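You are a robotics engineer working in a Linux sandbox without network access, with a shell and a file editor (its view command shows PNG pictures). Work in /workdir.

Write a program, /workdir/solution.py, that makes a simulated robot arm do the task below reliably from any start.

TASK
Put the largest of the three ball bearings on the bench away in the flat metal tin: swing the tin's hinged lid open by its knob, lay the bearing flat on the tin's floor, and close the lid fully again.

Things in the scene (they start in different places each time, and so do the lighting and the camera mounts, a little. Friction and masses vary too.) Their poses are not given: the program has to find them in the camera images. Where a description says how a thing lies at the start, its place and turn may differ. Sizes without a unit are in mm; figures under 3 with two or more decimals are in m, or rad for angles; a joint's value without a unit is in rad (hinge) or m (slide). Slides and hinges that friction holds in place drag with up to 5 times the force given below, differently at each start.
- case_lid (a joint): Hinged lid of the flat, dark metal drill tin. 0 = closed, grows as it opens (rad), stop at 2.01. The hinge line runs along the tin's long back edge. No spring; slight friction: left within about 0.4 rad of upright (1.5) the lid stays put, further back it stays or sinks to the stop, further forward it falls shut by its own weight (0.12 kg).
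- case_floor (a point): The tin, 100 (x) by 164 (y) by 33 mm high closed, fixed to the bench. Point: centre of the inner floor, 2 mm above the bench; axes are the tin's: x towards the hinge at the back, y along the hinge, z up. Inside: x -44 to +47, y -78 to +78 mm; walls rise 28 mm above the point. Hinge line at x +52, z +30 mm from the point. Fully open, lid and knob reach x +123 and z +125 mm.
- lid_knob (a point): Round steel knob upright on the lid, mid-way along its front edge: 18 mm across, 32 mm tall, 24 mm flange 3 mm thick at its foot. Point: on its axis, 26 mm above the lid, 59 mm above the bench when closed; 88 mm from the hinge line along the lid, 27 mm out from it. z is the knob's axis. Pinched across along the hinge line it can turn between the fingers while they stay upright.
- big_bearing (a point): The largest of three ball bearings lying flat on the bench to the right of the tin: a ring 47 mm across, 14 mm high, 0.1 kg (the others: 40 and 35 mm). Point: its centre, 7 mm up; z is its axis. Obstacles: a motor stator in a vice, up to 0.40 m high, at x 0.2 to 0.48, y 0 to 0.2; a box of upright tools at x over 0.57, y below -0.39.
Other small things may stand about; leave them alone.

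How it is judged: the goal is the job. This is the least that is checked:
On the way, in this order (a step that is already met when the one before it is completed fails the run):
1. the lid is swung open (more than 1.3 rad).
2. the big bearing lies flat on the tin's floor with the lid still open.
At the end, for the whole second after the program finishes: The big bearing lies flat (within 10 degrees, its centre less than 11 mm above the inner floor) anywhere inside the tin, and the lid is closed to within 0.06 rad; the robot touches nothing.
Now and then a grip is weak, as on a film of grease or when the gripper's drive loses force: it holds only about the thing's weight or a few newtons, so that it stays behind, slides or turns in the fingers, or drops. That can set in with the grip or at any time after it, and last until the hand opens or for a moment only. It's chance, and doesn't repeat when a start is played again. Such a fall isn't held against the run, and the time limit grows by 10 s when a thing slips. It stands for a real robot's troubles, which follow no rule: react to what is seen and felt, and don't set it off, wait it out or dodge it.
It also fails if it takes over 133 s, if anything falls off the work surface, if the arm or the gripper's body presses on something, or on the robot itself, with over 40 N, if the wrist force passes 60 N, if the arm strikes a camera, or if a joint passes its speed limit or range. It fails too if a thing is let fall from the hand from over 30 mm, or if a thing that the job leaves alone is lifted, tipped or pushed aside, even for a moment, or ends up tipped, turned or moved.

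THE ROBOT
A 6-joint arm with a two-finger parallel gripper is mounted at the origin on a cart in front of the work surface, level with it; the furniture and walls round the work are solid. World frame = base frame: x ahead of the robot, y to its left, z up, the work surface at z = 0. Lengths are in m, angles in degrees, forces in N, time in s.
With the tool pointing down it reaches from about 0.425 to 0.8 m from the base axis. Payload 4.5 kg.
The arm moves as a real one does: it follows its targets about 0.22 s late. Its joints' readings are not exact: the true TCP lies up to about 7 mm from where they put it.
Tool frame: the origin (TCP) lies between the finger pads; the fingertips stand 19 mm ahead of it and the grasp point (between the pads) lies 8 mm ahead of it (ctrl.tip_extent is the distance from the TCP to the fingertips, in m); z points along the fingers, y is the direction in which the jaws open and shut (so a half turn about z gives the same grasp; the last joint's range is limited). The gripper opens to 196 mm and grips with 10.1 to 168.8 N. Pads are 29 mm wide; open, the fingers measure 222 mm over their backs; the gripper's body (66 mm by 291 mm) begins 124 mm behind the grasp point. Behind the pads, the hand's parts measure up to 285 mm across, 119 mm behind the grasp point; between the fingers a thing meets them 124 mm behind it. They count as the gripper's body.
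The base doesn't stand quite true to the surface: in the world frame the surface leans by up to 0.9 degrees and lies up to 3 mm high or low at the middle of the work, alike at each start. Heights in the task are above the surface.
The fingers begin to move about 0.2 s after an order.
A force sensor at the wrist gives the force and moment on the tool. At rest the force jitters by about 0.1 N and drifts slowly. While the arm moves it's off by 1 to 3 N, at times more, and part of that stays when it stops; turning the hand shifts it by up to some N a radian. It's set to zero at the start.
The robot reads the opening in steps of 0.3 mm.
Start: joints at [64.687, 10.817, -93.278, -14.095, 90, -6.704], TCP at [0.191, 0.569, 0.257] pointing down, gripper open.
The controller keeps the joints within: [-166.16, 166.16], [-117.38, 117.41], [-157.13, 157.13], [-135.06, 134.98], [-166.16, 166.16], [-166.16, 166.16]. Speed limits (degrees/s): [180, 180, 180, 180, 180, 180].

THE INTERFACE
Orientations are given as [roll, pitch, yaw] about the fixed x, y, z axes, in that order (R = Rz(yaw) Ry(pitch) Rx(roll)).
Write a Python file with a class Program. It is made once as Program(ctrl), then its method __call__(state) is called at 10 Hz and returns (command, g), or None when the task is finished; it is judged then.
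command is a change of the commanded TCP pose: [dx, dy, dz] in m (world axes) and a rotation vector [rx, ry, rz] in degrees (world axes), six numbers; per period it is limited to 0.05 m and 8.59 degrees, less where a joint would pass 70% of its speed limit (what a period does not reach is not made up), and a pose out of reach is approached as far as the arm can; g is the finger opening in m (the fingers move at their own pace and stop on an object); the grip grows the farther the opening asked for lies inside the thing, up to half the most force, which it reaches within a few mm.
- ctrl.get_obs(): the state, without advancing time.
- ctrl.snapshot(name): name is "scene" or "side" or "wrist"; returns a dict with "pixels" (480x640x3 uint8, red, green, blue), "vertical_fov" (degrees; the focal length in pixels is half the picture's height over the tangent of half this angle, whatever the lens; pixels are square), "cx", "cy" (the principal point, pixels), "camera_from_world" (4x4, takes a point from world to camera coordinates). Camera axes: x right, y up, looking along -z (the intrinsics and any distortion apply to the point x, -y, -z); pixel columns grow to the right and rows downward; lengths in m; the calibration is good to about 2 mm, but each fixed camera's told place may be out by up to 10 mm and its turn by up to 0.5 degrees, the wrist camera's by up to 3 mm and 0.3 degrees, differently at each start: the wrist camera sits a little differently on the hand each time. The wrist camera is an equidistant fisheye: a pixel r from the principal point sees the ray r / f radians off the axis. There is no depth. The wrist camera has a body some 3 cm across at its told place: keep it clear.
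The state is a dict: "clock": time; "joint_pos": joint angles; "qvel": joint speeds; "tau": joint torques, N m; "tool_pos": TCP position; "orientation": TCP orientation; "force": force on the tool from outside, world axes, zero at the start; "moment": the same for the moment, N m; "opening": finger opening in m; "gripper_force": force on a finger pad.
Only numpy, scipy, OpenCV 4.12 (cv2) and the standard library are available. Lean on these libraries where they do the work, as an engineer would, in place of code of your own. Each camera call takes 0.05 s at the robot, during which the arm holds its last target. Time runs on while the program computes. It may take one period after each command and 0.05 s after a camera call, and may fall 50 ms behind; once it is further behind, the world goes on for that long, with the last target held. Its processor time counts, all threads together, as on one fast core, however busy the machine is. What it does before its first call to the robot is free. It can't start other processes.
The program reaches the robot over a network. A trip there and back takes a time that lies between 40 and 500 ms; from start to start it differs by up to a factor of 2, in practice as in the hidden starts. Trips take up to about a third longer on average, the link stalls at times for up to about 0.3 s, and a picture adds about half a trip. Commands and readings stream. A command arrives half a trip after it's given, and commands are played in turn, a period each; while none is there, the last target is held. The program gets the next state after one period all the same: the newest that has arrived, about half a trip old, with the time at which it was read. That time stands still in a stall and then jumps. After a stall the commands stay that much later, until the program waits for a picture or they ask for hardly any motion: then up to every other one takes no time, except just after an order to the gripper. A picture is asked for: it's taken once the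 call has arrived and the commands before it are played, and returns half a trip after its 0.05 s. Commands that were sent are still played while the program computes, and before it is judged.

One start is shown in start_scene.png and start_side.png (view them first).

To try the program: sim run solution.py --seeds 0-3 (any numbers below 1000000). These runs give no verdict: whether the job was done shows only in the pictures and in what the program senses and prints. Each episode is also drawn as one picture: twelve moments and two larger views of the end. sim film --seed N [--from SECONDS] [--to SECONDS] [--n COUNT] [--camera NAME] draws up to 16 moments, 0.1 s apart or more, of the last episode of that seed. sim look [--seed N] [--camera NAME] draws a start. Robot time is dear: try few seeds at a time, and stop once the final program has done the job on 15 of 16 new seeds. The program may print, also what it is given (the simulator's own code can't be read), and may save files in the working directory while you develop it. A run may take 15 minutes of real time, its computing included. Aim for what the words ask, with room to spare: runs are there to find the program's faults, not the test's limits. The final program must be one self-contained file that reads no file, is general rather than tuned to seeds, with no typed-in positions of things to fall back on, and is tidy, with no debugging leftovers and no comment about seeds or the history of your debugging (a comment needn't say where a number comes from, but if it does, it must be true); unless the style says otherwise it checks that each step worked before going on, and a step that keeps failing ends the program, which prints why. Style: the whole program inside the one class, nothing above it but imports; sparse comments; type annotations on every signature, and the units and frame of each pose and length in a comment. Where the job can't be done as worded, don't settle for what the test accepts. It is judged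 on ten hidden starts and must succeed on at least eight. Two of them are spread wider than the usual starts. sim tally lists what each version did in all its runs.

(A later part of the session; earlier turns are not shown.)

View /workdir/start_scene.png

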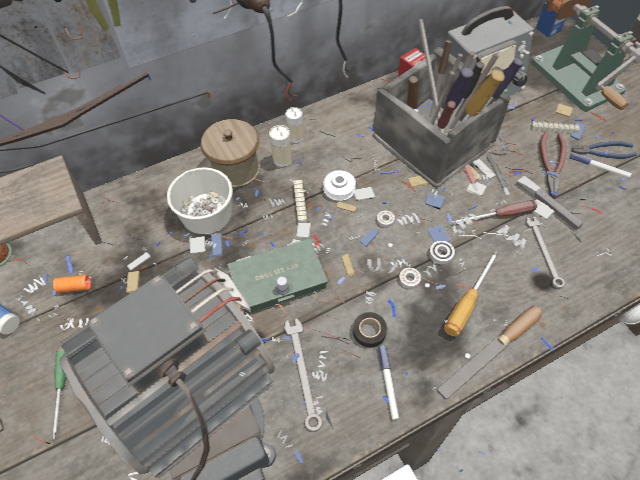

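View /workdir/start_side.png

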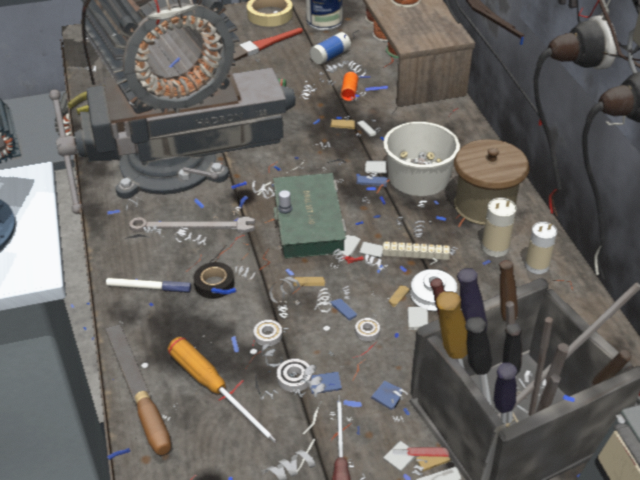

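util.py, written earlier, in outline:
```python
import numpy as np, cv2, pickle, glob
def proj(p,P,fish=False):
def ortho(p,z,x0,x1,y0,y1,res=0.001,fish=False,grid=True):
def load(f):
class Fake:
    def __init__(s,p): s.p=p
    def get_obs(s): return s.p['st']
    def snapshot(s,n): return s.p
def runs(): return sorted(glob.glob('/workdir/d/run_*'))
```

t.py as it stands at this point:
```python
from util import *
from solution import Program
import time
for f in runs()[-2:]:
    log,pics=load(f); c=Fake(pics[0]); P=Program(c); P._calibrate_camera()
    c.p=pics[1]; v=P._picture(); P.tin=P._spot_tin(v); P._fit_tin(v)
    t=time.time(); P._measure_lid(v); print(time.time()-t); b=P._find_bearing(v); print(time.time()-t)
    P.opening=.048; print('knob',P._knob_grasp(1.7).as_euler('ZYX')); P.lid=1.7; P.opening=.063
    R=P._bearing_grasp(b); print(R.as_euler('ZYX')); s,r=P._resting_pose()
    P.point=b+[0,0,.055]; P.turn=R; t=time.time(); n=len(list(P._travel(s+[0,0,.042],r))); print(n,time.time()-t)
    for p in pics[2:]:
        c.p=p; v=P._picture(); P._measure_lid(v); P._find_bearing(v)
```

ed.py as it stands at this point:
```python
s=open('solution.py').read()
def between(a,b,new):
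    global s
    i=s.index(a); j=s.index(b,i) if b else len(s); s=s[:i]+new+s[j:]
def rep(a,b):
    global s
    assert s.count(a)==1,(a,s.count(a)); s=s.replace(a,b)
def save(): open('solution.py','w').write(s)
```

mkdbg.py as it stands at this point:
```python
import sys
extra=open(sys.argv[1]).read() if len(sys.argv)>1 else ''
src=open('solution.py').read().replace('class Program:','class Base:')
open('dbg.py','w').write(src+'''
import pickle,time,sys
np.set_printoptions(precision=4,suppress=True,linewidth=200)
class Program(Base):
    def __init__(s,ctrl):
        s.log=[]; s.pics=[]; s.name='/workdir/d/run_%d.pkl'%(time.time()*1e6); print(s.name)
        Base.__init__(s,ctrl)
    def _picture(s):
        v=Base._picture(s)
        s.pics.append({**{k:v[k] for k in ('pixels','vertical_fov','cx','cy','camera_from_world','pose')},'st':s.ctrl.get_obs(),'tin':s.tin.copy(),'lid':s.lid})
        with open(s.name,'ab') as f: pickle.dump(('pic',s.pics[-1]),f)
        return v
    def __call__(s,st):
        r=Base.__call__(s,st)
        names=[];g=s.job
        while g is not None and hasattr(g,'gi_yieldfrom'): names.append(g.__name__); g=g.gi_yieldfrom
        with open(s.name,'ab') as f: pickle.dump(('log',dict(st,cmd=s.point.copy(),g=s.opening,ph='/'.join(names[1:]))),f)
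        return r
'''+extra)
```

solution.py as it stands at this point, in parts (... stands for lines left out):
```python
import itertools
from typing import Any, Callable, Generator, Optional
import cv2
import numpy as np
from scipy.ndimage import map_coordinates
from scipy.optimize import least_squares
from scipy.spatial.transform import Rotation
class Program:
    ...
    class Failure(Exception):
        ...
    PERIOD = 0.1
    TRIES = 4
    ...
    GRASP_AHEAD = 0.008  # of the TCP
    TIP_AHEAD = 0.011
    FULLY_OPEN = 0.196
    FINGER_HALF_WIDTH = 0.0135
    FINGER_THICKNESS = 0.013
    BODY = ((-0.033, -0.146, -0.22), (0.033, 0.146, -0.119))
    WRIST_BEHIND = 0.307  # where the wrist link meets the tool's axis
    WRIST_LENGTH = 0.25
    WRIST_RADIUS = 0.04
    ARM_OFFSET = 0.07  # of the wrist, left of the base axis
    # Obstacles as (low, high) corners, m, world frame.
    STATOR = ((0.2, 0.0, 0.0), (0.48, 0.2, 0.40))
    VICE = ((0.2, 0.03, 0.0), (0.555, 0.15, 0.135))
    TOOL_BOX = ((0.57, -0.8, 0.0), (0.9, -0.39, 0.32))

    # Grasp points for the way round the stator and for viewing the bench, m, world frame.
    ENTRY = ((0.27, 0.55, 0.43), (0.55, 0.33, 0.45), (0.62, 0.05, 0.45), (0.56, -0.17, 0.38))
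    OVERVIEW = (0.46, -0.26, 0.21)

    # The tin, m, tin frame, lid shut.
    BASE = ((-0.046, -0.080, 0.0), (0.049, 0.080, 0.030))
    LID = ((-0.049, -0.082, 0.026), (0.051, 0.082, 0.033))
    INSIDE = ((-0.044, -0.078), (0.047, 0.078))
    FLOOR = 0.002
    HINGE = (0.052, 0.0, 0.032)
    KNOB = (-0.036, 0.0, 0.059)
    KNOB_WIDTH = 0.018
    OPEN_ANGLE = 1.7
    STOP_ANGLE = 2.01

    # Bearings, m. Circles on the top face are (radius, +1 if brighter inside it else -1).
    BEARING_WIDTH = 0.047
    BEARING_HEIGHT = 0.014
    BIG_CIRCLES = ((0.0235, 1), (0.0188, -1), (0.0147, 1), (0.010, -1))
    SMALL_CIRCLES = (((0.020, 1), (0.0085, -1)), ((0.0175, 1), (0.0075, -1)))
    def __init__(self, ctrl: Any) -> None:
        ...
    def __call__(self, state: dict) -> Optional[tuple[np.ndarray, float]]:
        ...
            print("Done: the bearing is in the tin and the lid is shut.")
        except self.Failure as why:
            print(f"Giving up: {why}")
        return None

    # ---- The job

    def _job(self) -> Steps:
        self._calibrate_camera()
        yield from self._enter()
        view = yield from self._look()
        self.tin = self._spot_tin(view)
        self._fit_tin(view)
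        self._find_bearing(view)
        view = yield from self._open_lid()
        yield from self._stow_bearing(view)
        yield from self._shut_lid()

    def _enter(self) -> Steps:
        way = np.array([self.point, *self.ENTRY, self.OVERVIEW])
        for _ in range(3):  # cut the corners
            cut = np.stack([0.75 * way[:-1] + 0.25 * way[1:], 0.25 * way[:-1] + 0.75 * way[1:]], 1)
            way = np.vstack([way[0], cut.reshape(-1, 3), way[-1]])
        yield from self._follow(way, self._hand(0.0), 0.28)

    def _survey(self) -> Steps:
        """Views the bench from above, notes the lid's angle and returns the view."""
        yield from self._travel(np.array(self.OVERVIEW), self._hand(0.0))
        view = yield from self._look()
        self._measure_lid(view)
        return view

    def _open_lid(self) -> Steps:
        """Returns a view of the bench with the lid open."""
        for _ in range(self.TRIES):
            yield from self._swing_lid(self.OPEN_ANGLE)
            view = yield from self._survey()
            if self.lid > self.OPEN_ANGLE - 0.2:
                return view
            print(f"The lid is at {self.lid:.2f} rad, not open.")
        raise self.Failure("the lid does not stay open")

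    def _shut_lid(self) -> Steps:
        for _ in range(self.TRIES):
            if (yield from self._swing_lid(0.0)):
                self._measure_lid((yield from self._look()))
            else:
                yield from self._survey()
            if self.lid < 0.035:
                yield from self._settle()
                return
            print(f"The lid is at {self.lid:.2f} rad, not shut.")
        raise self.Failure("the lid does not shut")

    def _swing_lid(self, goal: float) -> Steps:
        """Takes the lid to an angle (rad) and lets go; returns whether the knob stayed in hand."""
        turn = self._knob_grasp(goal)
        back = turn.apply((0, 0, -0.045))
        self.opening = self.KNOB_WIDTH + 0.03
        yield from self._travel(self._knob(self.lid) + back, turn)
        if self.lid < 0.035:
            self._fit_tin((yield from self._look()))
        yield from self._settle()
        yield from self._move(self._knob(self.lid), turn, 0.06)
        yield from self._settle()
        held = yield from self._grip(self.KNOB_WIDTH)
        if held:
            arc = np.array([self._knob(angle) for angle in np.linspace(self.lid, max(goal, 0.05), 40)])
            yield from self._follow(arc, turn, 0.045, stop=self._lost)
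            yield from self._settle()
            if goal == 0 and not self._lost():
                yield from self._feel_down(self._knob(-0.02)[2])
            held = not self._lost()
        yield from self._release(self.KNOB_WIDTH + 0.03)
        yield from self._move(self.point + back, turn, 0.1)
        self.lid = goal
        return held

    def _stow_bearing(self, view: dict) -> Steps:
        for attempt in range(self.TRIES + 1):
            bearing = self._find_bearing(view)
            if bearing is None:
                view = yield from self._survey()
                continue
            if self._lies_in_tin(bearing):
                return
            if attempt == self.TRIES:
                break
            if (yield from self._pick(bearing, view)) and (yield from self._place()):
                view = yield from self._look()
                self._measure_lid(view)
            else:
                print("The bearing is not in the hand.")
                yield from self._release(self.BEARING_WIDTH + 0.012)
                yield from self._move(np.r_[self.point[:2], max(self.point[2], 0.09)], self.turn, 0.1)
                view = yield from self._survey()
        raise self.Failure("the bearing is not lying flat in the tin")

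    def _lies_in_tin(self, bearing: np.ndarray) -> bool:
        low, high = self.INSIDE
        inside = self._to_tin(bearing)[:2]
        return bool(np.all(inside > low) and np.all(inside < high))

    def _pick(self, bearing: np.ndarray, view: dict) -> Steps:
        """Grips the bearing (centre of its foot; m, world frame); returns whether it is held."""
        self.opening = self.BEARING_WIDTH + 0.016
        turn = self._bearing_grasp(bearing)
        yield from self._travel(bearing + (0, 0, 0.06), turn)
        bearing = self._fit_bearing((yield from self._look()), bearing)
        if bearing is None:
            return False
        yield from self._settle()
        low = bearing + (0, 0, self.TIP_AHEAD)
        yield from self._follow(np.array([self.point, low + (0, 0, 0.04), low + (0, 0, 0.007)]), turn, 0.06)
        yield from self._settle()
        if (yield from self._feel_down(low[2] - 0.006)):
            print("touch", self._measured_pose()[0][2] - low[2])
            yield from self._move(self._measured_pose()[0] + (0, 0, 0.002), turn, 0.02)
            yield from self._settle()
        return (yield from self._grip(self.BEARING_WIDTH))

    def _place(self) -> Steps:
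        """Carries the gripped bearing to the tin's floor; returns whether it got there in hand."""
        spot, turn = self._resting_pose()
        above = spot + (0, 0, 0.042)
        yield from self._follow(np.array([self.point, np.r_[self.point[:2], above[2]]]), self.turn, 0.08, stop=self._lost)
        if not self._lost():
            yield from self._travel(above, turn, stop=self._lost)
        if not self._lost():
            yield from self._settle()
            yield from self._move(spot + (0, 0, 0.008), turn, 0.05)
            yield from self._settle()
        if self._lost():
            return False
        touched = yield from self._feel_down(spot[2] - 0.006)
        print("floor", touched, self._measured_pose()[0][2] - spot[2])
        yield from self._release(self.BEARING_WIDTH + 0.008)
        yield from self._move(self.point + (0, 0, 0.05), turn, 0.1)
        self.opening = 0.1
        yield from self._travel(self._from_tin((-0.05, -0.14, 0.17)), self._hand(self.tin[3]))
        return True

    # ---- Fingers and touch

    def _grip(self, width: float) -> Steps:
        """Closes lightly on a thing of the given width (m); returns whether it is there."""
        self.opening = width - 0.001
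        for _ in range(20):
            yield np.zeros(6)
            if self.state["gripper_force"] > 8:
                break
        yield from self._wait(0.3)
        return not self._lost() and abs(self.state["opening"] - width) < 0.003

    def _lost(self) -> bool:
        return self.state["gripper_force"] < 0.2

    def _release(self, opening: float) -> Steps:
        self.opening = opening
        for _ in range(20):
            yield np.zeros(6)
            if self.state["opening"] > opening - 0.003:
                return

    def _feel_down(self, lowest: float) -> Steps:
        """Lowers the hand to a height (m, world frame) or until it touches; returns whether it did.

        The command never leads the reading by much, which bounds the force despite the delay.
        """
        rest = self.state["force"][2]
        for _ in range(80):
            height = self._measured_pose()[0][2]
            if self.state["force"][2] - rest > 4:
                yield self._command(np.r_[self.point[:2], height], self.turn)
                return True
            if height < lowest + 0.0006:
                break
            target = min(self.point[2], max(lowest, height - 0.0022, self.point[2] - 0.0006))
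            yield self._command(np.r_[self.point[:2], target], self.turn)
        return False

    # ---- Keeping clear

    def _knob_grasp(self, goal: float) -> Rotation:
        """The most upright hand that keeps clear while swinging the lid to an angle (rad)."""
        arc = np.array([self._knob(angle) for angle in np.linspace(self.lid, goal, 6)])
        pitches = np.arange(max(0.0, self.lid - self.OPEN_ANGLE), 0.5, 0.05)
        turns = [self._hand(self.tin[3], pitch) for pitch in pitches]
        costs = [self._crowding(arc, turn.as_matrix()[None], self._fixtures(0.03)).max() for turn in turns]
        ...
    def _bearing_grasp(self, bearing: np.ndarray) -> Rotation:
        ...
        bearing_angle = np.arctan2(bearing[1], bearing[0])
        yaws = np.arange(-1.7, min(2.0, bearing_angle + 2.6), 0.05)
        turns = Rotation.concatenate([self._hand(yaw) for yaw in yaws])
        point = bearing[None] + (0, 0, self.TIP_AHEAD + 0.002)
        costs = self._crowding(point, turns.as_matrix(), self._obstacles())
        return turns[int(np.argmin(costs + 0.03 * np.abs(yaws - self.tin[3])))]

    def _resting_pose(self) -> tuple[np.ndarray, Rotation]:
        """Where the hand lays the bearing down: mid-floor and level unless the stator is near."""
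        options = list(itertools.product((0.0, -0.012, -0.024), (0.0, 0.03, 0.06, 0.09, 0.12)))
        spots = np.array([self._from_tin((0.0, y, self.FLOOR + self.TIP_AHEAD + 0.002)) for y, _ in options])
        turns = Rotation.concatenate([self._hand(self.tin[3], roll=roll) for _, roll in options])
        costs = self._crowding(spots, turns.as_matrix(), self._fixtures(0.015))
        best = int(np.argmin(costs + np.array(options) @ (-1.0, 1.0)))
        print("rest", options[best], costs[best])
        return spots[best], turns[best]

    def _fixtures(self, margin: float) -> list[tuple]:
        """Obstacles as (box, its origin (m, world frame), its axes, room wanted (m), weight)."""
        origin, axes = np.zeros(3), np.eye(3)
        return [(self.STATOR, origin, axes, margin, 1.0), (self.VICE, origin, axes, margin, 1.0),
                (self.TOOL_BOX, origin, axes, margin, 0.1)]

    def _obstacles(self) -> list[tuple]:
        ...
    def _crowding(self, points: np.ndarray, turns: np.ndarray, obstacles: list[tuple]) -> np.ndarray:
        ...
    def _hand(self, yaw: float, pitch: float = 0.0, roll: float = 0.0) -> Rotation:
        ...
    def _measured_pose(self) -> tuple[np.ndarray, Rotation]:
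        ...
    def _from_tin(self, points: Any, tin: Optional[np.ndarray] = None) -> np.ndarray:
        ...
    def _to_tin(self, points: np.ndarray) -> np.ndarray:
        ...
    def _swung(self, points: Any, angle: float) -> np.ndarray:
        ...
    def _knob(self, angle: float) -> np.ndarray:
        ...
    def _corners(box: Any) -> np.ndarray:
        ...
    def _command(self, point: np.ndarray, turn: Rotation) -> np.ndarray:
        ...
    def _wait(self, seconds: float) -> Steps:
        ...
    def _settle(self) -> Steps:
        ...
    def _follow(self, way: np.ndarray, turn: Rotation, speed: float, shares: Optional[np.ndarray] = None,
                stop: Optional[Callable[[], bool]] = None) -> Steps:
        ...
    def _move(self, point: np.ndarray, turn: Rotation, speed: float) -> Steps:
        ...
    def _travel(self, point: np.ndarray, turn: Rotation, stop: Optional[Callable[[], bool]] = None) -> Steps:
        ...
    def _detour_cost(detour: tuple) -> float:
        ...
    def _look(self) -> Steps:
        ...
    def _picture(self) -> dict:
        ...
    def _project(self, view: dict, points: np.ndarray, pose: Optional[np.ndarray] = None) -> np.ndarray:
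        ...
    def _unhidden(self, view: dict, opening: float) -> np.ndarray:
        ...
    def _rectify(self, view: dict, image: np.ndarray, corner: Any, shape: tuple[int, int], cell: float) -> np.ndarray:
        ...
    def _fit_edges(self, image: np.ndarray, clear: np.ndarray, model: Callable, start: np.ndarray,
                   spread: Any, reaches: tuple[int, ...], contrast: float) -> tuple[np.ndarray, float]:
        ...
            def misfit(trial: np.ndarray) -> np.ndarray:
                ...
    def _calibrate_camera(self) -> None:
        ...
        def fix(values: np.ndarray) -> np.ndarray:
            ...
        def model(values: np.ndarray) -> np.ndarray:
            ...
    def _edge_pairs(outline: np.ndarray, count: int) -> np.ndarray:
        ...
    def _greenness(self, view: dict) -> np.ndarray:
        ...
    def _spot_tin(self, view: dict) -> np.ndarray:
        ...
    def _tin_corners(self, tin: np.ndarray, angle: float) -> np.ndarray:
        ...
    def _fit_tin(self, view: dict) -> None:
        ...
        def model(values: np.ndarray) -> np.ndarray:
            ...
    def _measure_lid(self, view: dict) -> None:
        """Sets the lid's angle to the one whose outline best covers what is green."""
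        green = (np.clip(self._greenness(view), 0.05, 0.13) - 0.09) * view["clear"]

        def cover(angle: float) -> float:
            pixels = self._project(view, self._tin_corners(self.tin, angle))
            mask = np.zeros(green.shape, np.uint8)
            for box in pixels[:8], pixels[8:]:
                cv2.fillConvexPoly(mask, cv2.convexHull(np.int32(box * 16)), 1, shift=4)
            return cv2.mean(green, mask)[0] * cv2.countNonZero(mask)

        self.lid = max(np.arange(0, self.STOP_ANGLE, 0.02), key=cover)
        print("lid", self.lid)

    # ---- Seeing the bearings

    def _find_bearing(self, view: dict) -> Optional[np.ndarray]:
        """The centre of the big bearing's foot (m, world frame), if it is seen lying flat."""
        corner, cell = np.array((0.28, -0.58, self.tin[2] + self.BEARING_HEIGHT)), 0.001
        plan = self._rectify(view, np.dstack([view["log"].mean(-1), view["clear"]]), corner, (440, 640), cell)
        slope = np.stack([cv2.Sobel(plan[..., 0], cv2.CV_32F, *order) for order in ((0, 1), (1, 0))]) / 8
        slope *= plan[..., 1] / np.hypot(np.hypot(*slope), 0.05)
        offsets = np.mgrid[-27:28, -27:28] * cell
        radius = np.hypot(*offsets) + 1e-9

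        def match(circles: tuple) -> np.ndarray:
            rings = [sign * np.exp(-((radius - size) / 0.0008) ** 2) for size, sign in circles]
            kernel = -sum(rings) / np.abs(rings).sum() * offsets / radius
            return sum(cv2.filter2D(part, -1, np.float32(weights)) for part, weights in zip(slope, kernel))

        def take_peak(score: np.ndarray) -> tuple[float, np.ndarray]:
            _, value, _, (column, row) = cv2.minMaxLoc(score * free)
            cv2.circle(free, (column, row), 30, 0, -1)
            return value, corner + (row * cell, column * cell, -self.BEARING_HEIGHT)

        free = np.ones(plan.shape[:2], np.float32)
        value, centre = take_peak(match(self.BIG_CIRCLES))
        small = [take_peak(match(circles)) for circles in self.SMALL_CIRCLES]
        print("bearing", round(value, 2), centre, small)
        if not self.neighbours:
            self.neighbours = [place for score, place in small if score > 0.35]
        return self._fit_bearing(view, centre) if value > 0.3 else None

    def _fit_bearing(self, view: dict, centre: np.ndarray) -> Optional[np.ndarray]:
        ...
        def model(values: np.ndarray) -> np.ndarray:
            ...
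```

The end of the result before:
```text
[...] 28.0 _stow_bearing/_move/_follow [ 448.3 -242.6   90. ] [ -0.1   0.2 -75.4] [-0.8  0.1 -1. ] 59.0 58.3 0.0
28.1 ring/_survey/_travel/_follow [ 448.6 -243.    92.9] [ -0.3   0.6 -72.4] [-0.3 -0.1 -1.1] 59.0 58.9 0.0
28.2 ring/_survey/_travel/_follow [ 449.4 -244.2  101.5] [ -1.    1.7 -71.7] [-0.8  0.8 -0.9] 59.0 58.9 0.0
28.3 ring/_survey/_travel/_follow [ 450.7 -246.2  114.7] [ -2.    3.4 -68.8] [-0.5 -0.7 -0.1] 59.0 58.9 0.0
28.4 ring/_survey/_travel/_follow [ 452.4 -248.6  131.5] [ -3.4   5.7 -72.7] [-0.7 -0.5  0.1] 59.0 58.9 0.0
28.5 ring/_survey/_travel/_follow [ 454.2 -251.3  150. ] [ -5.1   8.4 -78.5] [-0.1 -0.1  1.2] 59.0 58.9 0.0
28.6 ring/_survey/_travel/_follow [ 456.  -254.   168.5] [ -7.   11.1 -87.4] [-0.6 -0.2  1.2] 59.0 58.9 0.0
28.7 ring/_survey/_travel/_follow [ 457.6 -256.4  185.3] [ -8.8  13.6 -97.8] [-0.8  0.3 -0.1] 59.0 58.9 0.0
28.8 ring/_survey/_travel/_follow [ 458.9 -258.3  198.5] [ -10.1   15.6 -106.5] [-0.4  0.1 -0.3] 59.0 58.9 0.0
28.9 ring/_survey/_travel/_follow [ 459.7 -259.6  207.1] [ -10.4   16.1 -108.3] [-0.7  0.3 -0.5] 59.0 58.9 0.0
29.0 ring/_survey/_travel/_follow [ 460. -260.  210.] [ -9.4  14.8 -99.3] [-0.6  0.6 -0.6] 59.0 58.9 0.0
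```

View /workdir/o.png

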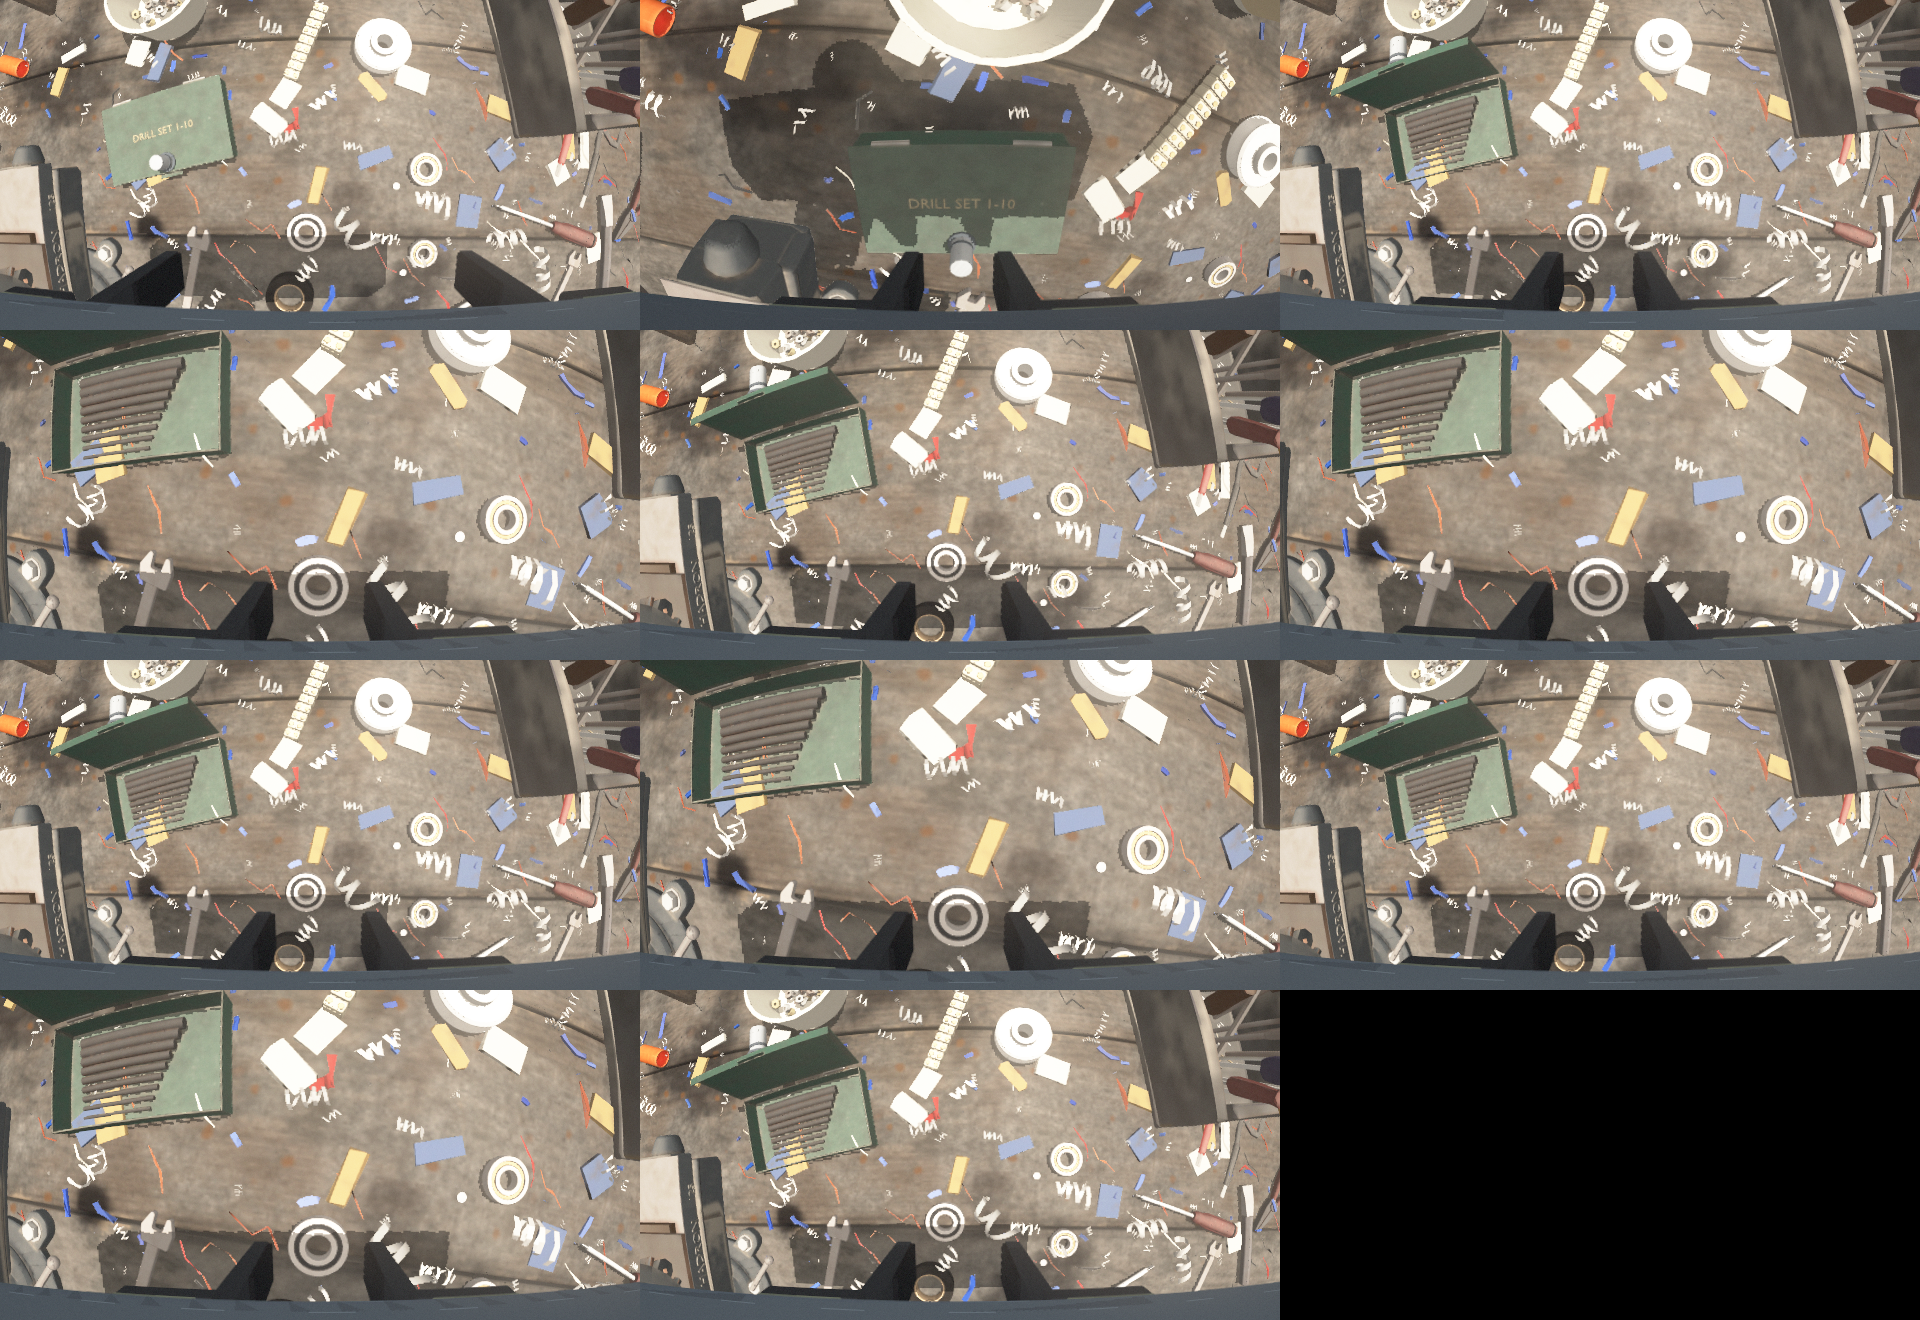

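```bash
cd /workdir; cat > t.py <<'E'
from util import *
from solution import Program
ims=[]
for f,k in zip(runs()[-2:],(4,3)):
    log,pics=load(f); c=Fake(pics[0]); P=Program(c); P._calibrate_camera()
    c.p=pics[k]; v=P._picture(); P.tin=pics[k]['tin']
    X,Y=np.meshgrid(np.arange(.06,-.06,-.00025),np.arange(.09,-.09,-.00025),indexing='ij')
    uv=P._project(v,P._from_tin(np.c_[X.ravel(),Y.ravel(),X.ravel()*0+.006])).reshape(*X.shape,2).astype(np.float32)
    im=cv2.remap(v['pixels'],uv,None,cv2.INTER_CUBIC)[...,::-1].copy()
    im[::80]=255; im[:,40::80]=255; ims.append(im)
montage(ims,2)
E
python3 t.py
```

View /workdir/o.png

```text
cal [-0.0024 -0.0008  0.0009 -0.0018  0.0002  0.0008] 0.9875
cal [ 0.0001 -0.0002  0.0011 -0.0067 -0.0002  0.0022] 1.0
```

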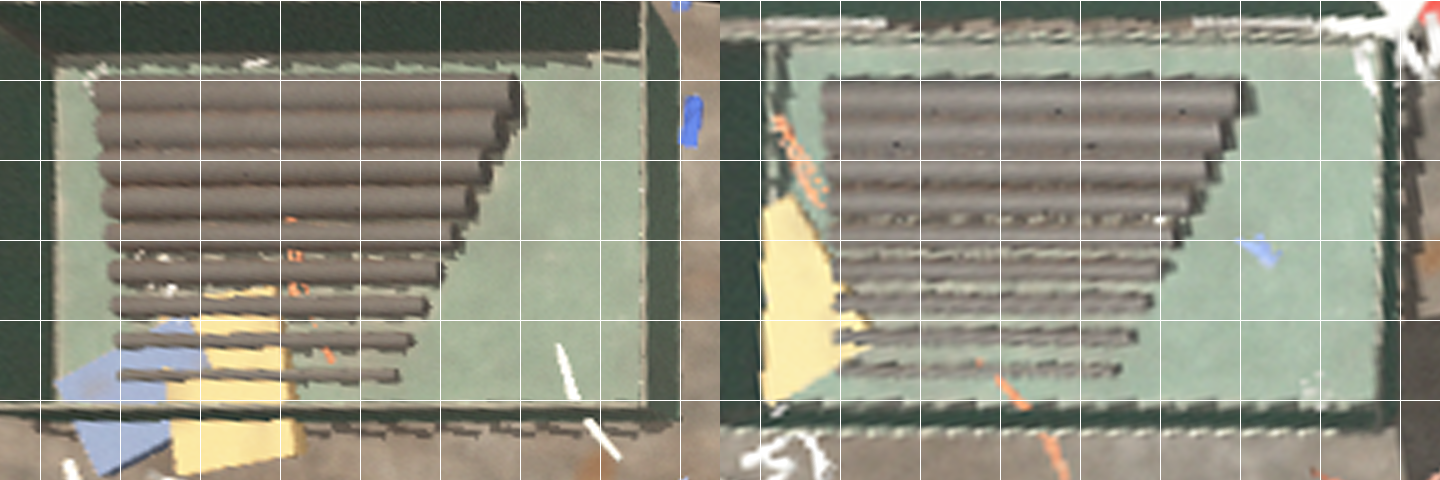

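```bash
cd /workdir; cat > e2.py <<'E'
from ed import *
import ed
rep("OVERVIEW = (0.46, -0.26, 0.21)","OVERVIEWS = ((0.44, -0.27, 0.27), (0.41, -0.35, 0.2), (0.45, -0.18, 0.2))")
rep("    OPEN_ANGLE =","    BARE_FLOOR = (-0.012, -0.030)  # as far from the drills as the fingers have room\n    OPEN_ANGLE =")
between("    def _job(","    # ---- Keeping clear",'''    def _job(self) -> Steps:
        self._calibrate_camera()
        yield from self._enter()
        view = yield from self._look()
        self.tin = self._spot_tin(view)
        self._fit_tin(view)
        bearing = yield from self._search_bearing(view)
        yield from self._open_lid()
        yield from self._stow_bearing(bearing)
        yield from self._shut_lid()

    def _enter(self) -> Steps:
        way = np.array([self.point, *self.ENTRY, self.OVERVIEWS[0]])
        for _ in range(3):  # cut the corners
            cut = np.stack([0.75 * way[:-1] + 0.25 * way[1:], 0.25 * way[:-1] + 0.75 * way[1:]], 1)
            way = np.vstack([way[0], cut.reshape(-1, 3), way[-1]])
        yield from self._follow(way, self._hand(0.0), 0.28)

    def _inspect_tin(self) -> Steps:
        """Views the tin from above its right end, notes the lid's angle and returns the view."""
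        yield from self._travel(self.tin[:3] + (-0.07, -0.12, 0.19), self._hand(0.0))
        view = yield from self._look()
        self._measure_lid(view)
        return view

    def _search_bearing(self, view: dict) -> Steps:
        """Returns the centre of the big bearing's foot (m, world frame), looking round if need be."""
        bearing = self._find_bearing(view)
        for place in self.OVERVIEWS:
            if bearing is None:
                self.opening = self.FULLY_OPEN
                yield from self._travel(np.array(place), self._hand(0.0))
                bearing = self._find_bearing((yield from self._look()))
        if bearing is None:
            raise self.Failure("the big bearing is not to be seen lying flat")
        return bearing

    def _open_lid(self) -> Steps:
        """Returns a view of the open tin."""
        for _ in range(self.TRIES):
            yield from self._swing_lid(self.OPEN_ANGLE)
            view = yield from self._inspect_tin()
            if self.lid > self.OPEN_ANGLE - 0.2:
                return view
            print(f"The lid is at {self.lid:.2f} rad, not open.")
        raise self.Failure("the lid does not stay open")

    def _shut_lid(self) -> Steps:
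        for _ in range(self.TRIES):
            yield from self._swing_lid(0.0)
            yield from self._inspect_tin()
            if self.lid < 0.045:
                return
            print(f"The lid is at {self.lid:.2f} rad, not shut.")
        raise self.Failure("the lid does not shut")

    def _swing_lid(self, goal: float) -> Steps:
        """Takes the lid by its knob towards an angle (rad) and lets go."""
        turn = self._knob_grasp(goal)
        back = turn.apply((0, 0, -0.045))
        self.opening = self.KNOB_WIDTH + 0.03
        yield from self._travel(self._knob(self.lid) + back, turn)
        if self.lid < 0.045:
            self._fit_tin((yield from self._look()))
        yield from self._settle()
        yield from self._move(self._knob(self.lid), turn, 0.06)
        yield from self._settle()
        if (yield from self._grip(self.KNOB_WIDTH)):
            arc = np.array([self._knob(angle) for angle in np.linspace(self.lid, max(goal, 0.05), 40)])
            yield from self._follow(arc, turn, 0.045, stop=self._lost)
            yield from self._settle()
            if goal == 0 and not self._lost():
                t = yield from self._feel_down(self._knob(-0.02)[2])
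                print("shut", t, self._measured_pose()[0][2] - self._knob(0)[2])
            if not self._lost():
                self.lid = goal
        if self._lost():
            print("The knob is not in the hand.")
        yield from self._release(self.KNOB_WIDTH + 0.03)
        yield from self._move(self.point + back, turn, 0.1)

    def _stow_bearing(self, bearing: np.ndarray) -> Steps:
        for _ in range(self.TRIES):
            if not ((yield from self._pick(bearing)) and (yield from self._place(bearing[2]))):
                print("The bearing is not in the hand.")
            yield from self._release(self.BEARING_WIDTH + 0.007)
            yield from self._move(np.r_[self.point[:2], max(self.point[2], self.tin[2] + 0.07)], self.turn, 0.1)
            view = yield from self._inspect_tin()
            if self.lid < self.OPEN_ANGLE - 0.25:
                view = yield from self._open_lid()
            bearing = yield from self._search_bearing(view)
            if self._lies_in_tin(bearing):
                return
        raise self.Failure("the bearing does not get into the tin")

    def _lies_in_tin(self, bearing: np.ndarray) -> bool:
        low, high = self.INSIDE
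        inside = self._to_tin(bearing)[:2]
        return bool(np.all(inside > low) and np.all(inside < high))

    def _pick(self, bearing: np.ndarray) -> Steps:
        """Grips the bearing (centre of its foot; m, world frame); returns whether it is held."""
        self.opening = self.BEARING_WIDTH + 0.016
        turn = self._bearing_grasp(bearing)
        yield from self._travel(bearing + (0, 0, 0.055), turn)
        bearing = self._fit_bearing((yield from self._look()), bearing)
        if bearing is None:
            return False
        yield from self._settle()
        grasp = bearing + (0, 0, self.TIP_AHEAD + 0.005)
        yield from self._follow(np.array([self.point, grasp + (0, 0, 0.03), grasp + (0, 0, 0.002)]), turn, 0.06)
        yield from self._settle()
        if (yield from self._feel_down(grasp[2])):
            print("touch", self._measured_pose()[0][2] - bearing[2] - self.TIP_AHEAD)
            yield from self._move(self.point + (0, 0, 0.002), turn, 0.02)
            yield from self._wait(0.8)
        self.hold = self.point[2] - bearing[2]
        return (yield from self._grip(self.BEARING_WIDTH))

    def _place(self, bench: float) -> Steps:
        """Carries the gripped bearing to the tin's floor; returns whether it got there in hand."""
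        spot, turn = self._resting_pose()
        above = spot + (0, 0, 0.042)
        yield from self._follow(np.array([self.point, np.r_[self.point[:2], above[2]]]), self.turn, 0.08, stop=self._lost)
        if not self._lost():
            yield from self._travel(above, turn, stop=self._lost)
        if not self._lost():
            yield from self._settle()
            yield from self._move(spot + (0, 0, 0.005), turn, 0.05)
            yield from self._settle()
        if self._lost():
            return False
        touched = yield from self._feel_down(spot[2] - 0.006)
        print("floor", touched, self._measured_pose()[0][2] - spot[2])
        return True

    # ---- Fingers and touch

    def _grip(self, width: float) -> Steps:
        """Closes lightly on a thing of the given width (m); returns whether it is there."""
        self.opening = width - 0.0009
        for _ in range(20):
            yield np.zeros(6)
            if self.state["gripper_force"] > 8 and self.state["opening"] < width + 0.003:
                break
        yield from self._wait(0.2)
        return not self._lost() and abs(self.state["opening"] - width) < 0.003

    def _lost(self) -> bool:
        return self.state["gripper_force"] < 0.2

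    def _release(self, opening: float) -> Steps:
        self.opening = opening
        for _ in range(20):
            yield np.zeros(6)
            if self.state["opening"] > opening - 0.003:
                return

    def _feel_down(self, lowest: float) -> Steps:
        """Lowers the hand to a height (m, world frame) or until it touches; returns whether it did.

        The command never leads the reading by much, which bounds the force despite the delay.
        """
        yield from self._wait(0.2)
        rest = self.state["force"][2]
        for _ in range(90):
            height = self._measured_pose()[0][2]
            if self.state["force"][2] - rest > 3:
                yield self._command(np.r_[self.point[:2], height], self.turn)
                return True
            if height < lowest + 0.0008:
                break
            target = min(self.point[2], max(lowest, height - 0.0015, self.point[2] - 0.0005))
            yield self._command(np.r_[self.point[:2], target], self.turn)
        return False

''')
between("    def _resting_pose(","    def _fixtures(",'''    def _resting_pose(self) -> tuple[np.ndarray, Rotation]:
        """The hand pose that lays the bearing down: upright, or leaning a little off the stator."""
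        spot = self._from_tin((*self.BARE_FLOOR, self.FLOOR + self.hold))
        rolls = np.arange(0, 0.13, 0.02)
        turns = Rotation.concatenate([self._hand(self.tin[3], roll=roll) for roll in rolls])
        costs = self._crowding(spot[None], turns.as_matrix(), self._fixtures(0.012))
        best = int(np.argmin(costs + rolls))
        print("rest", rolls[best], costs[best])
        return spot + (0, 0, rolls[best] * self.BEARING_WIDTH / 2), turns[best]

''')
rep('''        print("bearing", round(value, 2), centre, small)
''','''        print("bearing", round(value, 2), centre, [(round(a, 2), b[:2]) for a, b in small])
''')
rep("        self.lid = max(np.arange(0, self.STOP_ANGLE, 0.02), key=cover)","""        rough = max(np.arange(0, self.STOP_ANGLE + 0.04, 0.04), key=cover)
        self.lid = float(np.clip(max(rough + np.arange(-0.04, 0.045, 0.01), key=cover), 0, self.STOP_ANGLE))""")
save()
E
python3 e2.py; python3 mkdbg.py; sim run dbg.py --seeds 0-3
```

```text
seed 0: ran (71.73 s, 0.32 s of it while the program computed)
  peaks (forces smoothed over 0.04 s; joint_speed as a share of its limit): {'wrist_N': 28.28, 'joint_speed': 0.41}
  printed:
    /workdir/d/run_1799219577735837.pkl
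    cal [ 0.0001 -0.0002  0.0011 -0.0067 -0.0002  0.0022] 1.0
    tin [ 0.5357 -0.121  -0.0083 -0.2013] 0.9479166666666666
    bearing 0.93 [ 0.562  -0.362  -0.0083] [(0.61, array([ 0.365, -0.22 ])), (0.91, array([ 0.396, -0.34 ]))]
    fit [ 0.5614 -0.3608 -0.0039] 1.0
    travel 0.0 [0. 0. 0.] 0.5
    tin [ 0.5332 -0.1223 -0.0063 -0.2033] 0.8604651162790697
    travel 0.0 [0. 0. 0.] 0.5
    lid 1.73
    travel 0.52 [-0.04  0.    0.  ] 0.75
    fit [ 0.5619 -0.3602 -0.0031] 0.9097222222222222
    rest 0.02 0.0
    travel 0.71 [-0.04  0.    0.  ] 0.25
    floor True 0.0015814512067896802
    travel 0.21 [ 0. -0.  0.] 0.5
    lid 1.73
    bearing 0.94 [ 0.517  -0.148  -0.0063] [(0.46, array([ 0.451, -0.431])), (0.62, array([0.422, 0.035]))]
    fit [ 0.5167 -0.1487 -0.0041] 1.0
    travel 0.0 [0. 0. 0.] 0.5
    shut False 0.007305109552195273
    travel 0.0 [0. 0. 0.] 0.5
    lid 0.11
    The lid is at 0.11 rad, not shut.
    travel 0.0 [0. 0. 0.] 0.5
    shut True 0.0009586526820453967
    travel 0.0 [0. 0. 0.] 0.5
    lid 0.0
    Done: the bearing is in the tin and the lid is shut.
seed 1: ran (77.25 s, 0.28 s of it while the program computed)
  peaks (forces smoothed over 0.04 s; joint_speed as a share of its limit): {'wrist_N': 34.78, 'joint_speed': 0.58}
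  printed:
    /workdir/d/run_1799219577825948.pkl
    cal [-0.0023 -0.0008  0.0009 -0.0018  0.0002  0.0008] 0.9875
    tin [ 0.5743 -0.0708 -0.0116  0.172 ] 0.96875
    bearing 0.93 [ 0.447  -0.243  -0.0116] [(0.92, array([ 0.526, -0.388])), (0.87, array([ 0.42, -0.39]))]
    fit [ 0.4479 -0.2434 -0.0079] 1.0
    travel 0.03 [ 0.  0. -0.] 0.5
    tin [ 0.5723 -0.0738 -0.0062  0.1706] 0.9302325581395349
    travel 0.0 [0. 0. 0.] 0.5
    lid 1.74
    travel 0.0 [0. 0. 0.] 0.5
    fit [ 0.4481 -0.2426 -0.0055] 1.0
    rest 0.12 0.0
    travel 0.35 [0.04 0.   0.  ] 0.5
    floor True -0.0006327758620112405
    travel 0.31 [0. 0. 0.] 0.5
    lid 1.74
    bearing 0.95 [ 0.566  -0.104  -0.0062] [(0.92, array([ 0.525, -0.387])), (0.57, array([ 0.422, -0.389]))]
    fit [ 0.5663 -0.1042 -0.0063] 1.0
    travel 0.0 [0. 0. 0.] 0.5
    shut False 0.00691976564697163
    travel 0.0 [0. 0. 0.] 0.5
    lid 0.1
    The lid is at 0.10 rad, not shut.
    travel 0.0 [0. 0. 0.] 0.5
    shut True 0.0007320171413529308
    travel 0.0 [0. 0. 0.] 0.5
    lid 6.938893903907228e-18
    Done: the bearing is in the tin and the lid is shut.
seed 2: ran (61.99 s, 0.25 s of it while the program computed)
  peaks (forces smoothed over 0.04 s; joint_speed as a share of its limit): {'wrist_N': 31.46, 'joint_speed': 0.42}
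  printed:
    /workdir/d/run_1799219578149195.pkl
    cal [ 0.0004 -0.0016 -0.0002 -0.0013 -0.0006 -0.0037] 0.975
    tin [ 0.5408 -0.1264 -0.0101 -0.1703] 0.9479166666666666
    bearing 0.94 [ 0.523  -0.301  -0.0101] [(0.92, array([ 0.39 , -0.299])), (0.9, array([ 0.416, -0.423]))]
    fit [ 0.5228 -0.3008 -0.0064] 1.0
    travel 0.0 [ 0.  0. -0.] 0.5
    tin [ 0.5392 -0.1269 -0.0061 -0.1705] 0.8488372093023255
    travel 0.0 [0. 0. 0.] 0.5
    lid 1.73
    travel 0.0 [0. 0. 0.] 0.5
    fit [ 0.5227 -0.2992 -0.0053] 0.9791666666666666
    rest 0.0 0.0
    travel 0.11 [0. 0. 0.] 0.5
    floor True -0.00018214006514656253
    travel 0.15 [0. 0. 0.] 0.5
    lid 1.73
    bearing 0.94 [ 0.523  -0.154  -0.0061] [(0.47, array([ 0.42 , -0.422])), (0.66, array([0.421, 0.033]))]
    fit [ 0.5234 -0.1544 -0.0058] 1.0
    travel 0.0 [0. 0. 0.] 0.5
    shut False 0.007262766056271748
    travel 0.0 [0. 0. 0.] 0.5
    lid 0.0
    Done: the bearing is in the tin and the lid is shut.
seed 3: ran (71.37 s, 0.27 s of it while the program computed)
  peaks (forces smoothed over 0.04 s; joint_speed as a share of its limit): {'wrist_N': 30.86, 'joint_speed': 0.56}
  printed:
    /workdir/d/run_1799219578086691.pkl
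    cal [-0.0004  0.0001  0.0022 -0.0008  0.     -0.0002] 0.9875
    tin [ 0.5599 -0.1165 -0.0111  0.0297] 0.9583333333333334
    bearing 0.93 [ 0.536  -0.402  -0.0111] [(0.89, array([ 0.406, -0.355])), (0.92, array([ 0.61 , -0.439]))]
    fit [ 0.5358 -0.4005 -0.0057] 1.0
    travel 0.0 [0. 0. 0.] 0.5
    tin [ 0.5581 -0.1189 -0.0061  0.0245] 0.9302325581395349
    travel 0.0 [0. 0. 0.] 0.5
    lid 1.74
    travel 0.48 [-0.04  0.    0.  ] 0.5
    fit [ 0.537  -0.3991 -0.004 ] 0.9166666666666666
    rest 0.0 0.0
    travel 0.63 [-0.04  0.    0.  ] 0.5
    floor True 0.004317531198735826
    travel 0.11 [0. 0. 0.] 0.5
    lid 1.74
    bearing 0.93 [ 0.546  -0.149  -0.0061] [(0.39, array([ 0.421, -0.378])), (0.93, array([ 0.61 , -0.437]))]
    fit [ 0.5464 -0.1487 -0.0063] 0.9722222222222222
    travel 0.0 [ 0.  0. -0.] 0.5
    shut False 0.006917724468875244
    travel 0.0 [0. 0. 0.] 0.5
    lid 0.0
    Done: the bearing is in the tin and the lid is shut.
seed 0 drawn, picture: /workdir/pics/film_12_0.png
seed 1 drawn, picture: /workdir/pics/film_12_1.png
seed 2 drawn, picture: /workdir/pics/film_12_2.png
seed 3 drawn, picture: /workdir/pics/film_12_3.png
4 run
```

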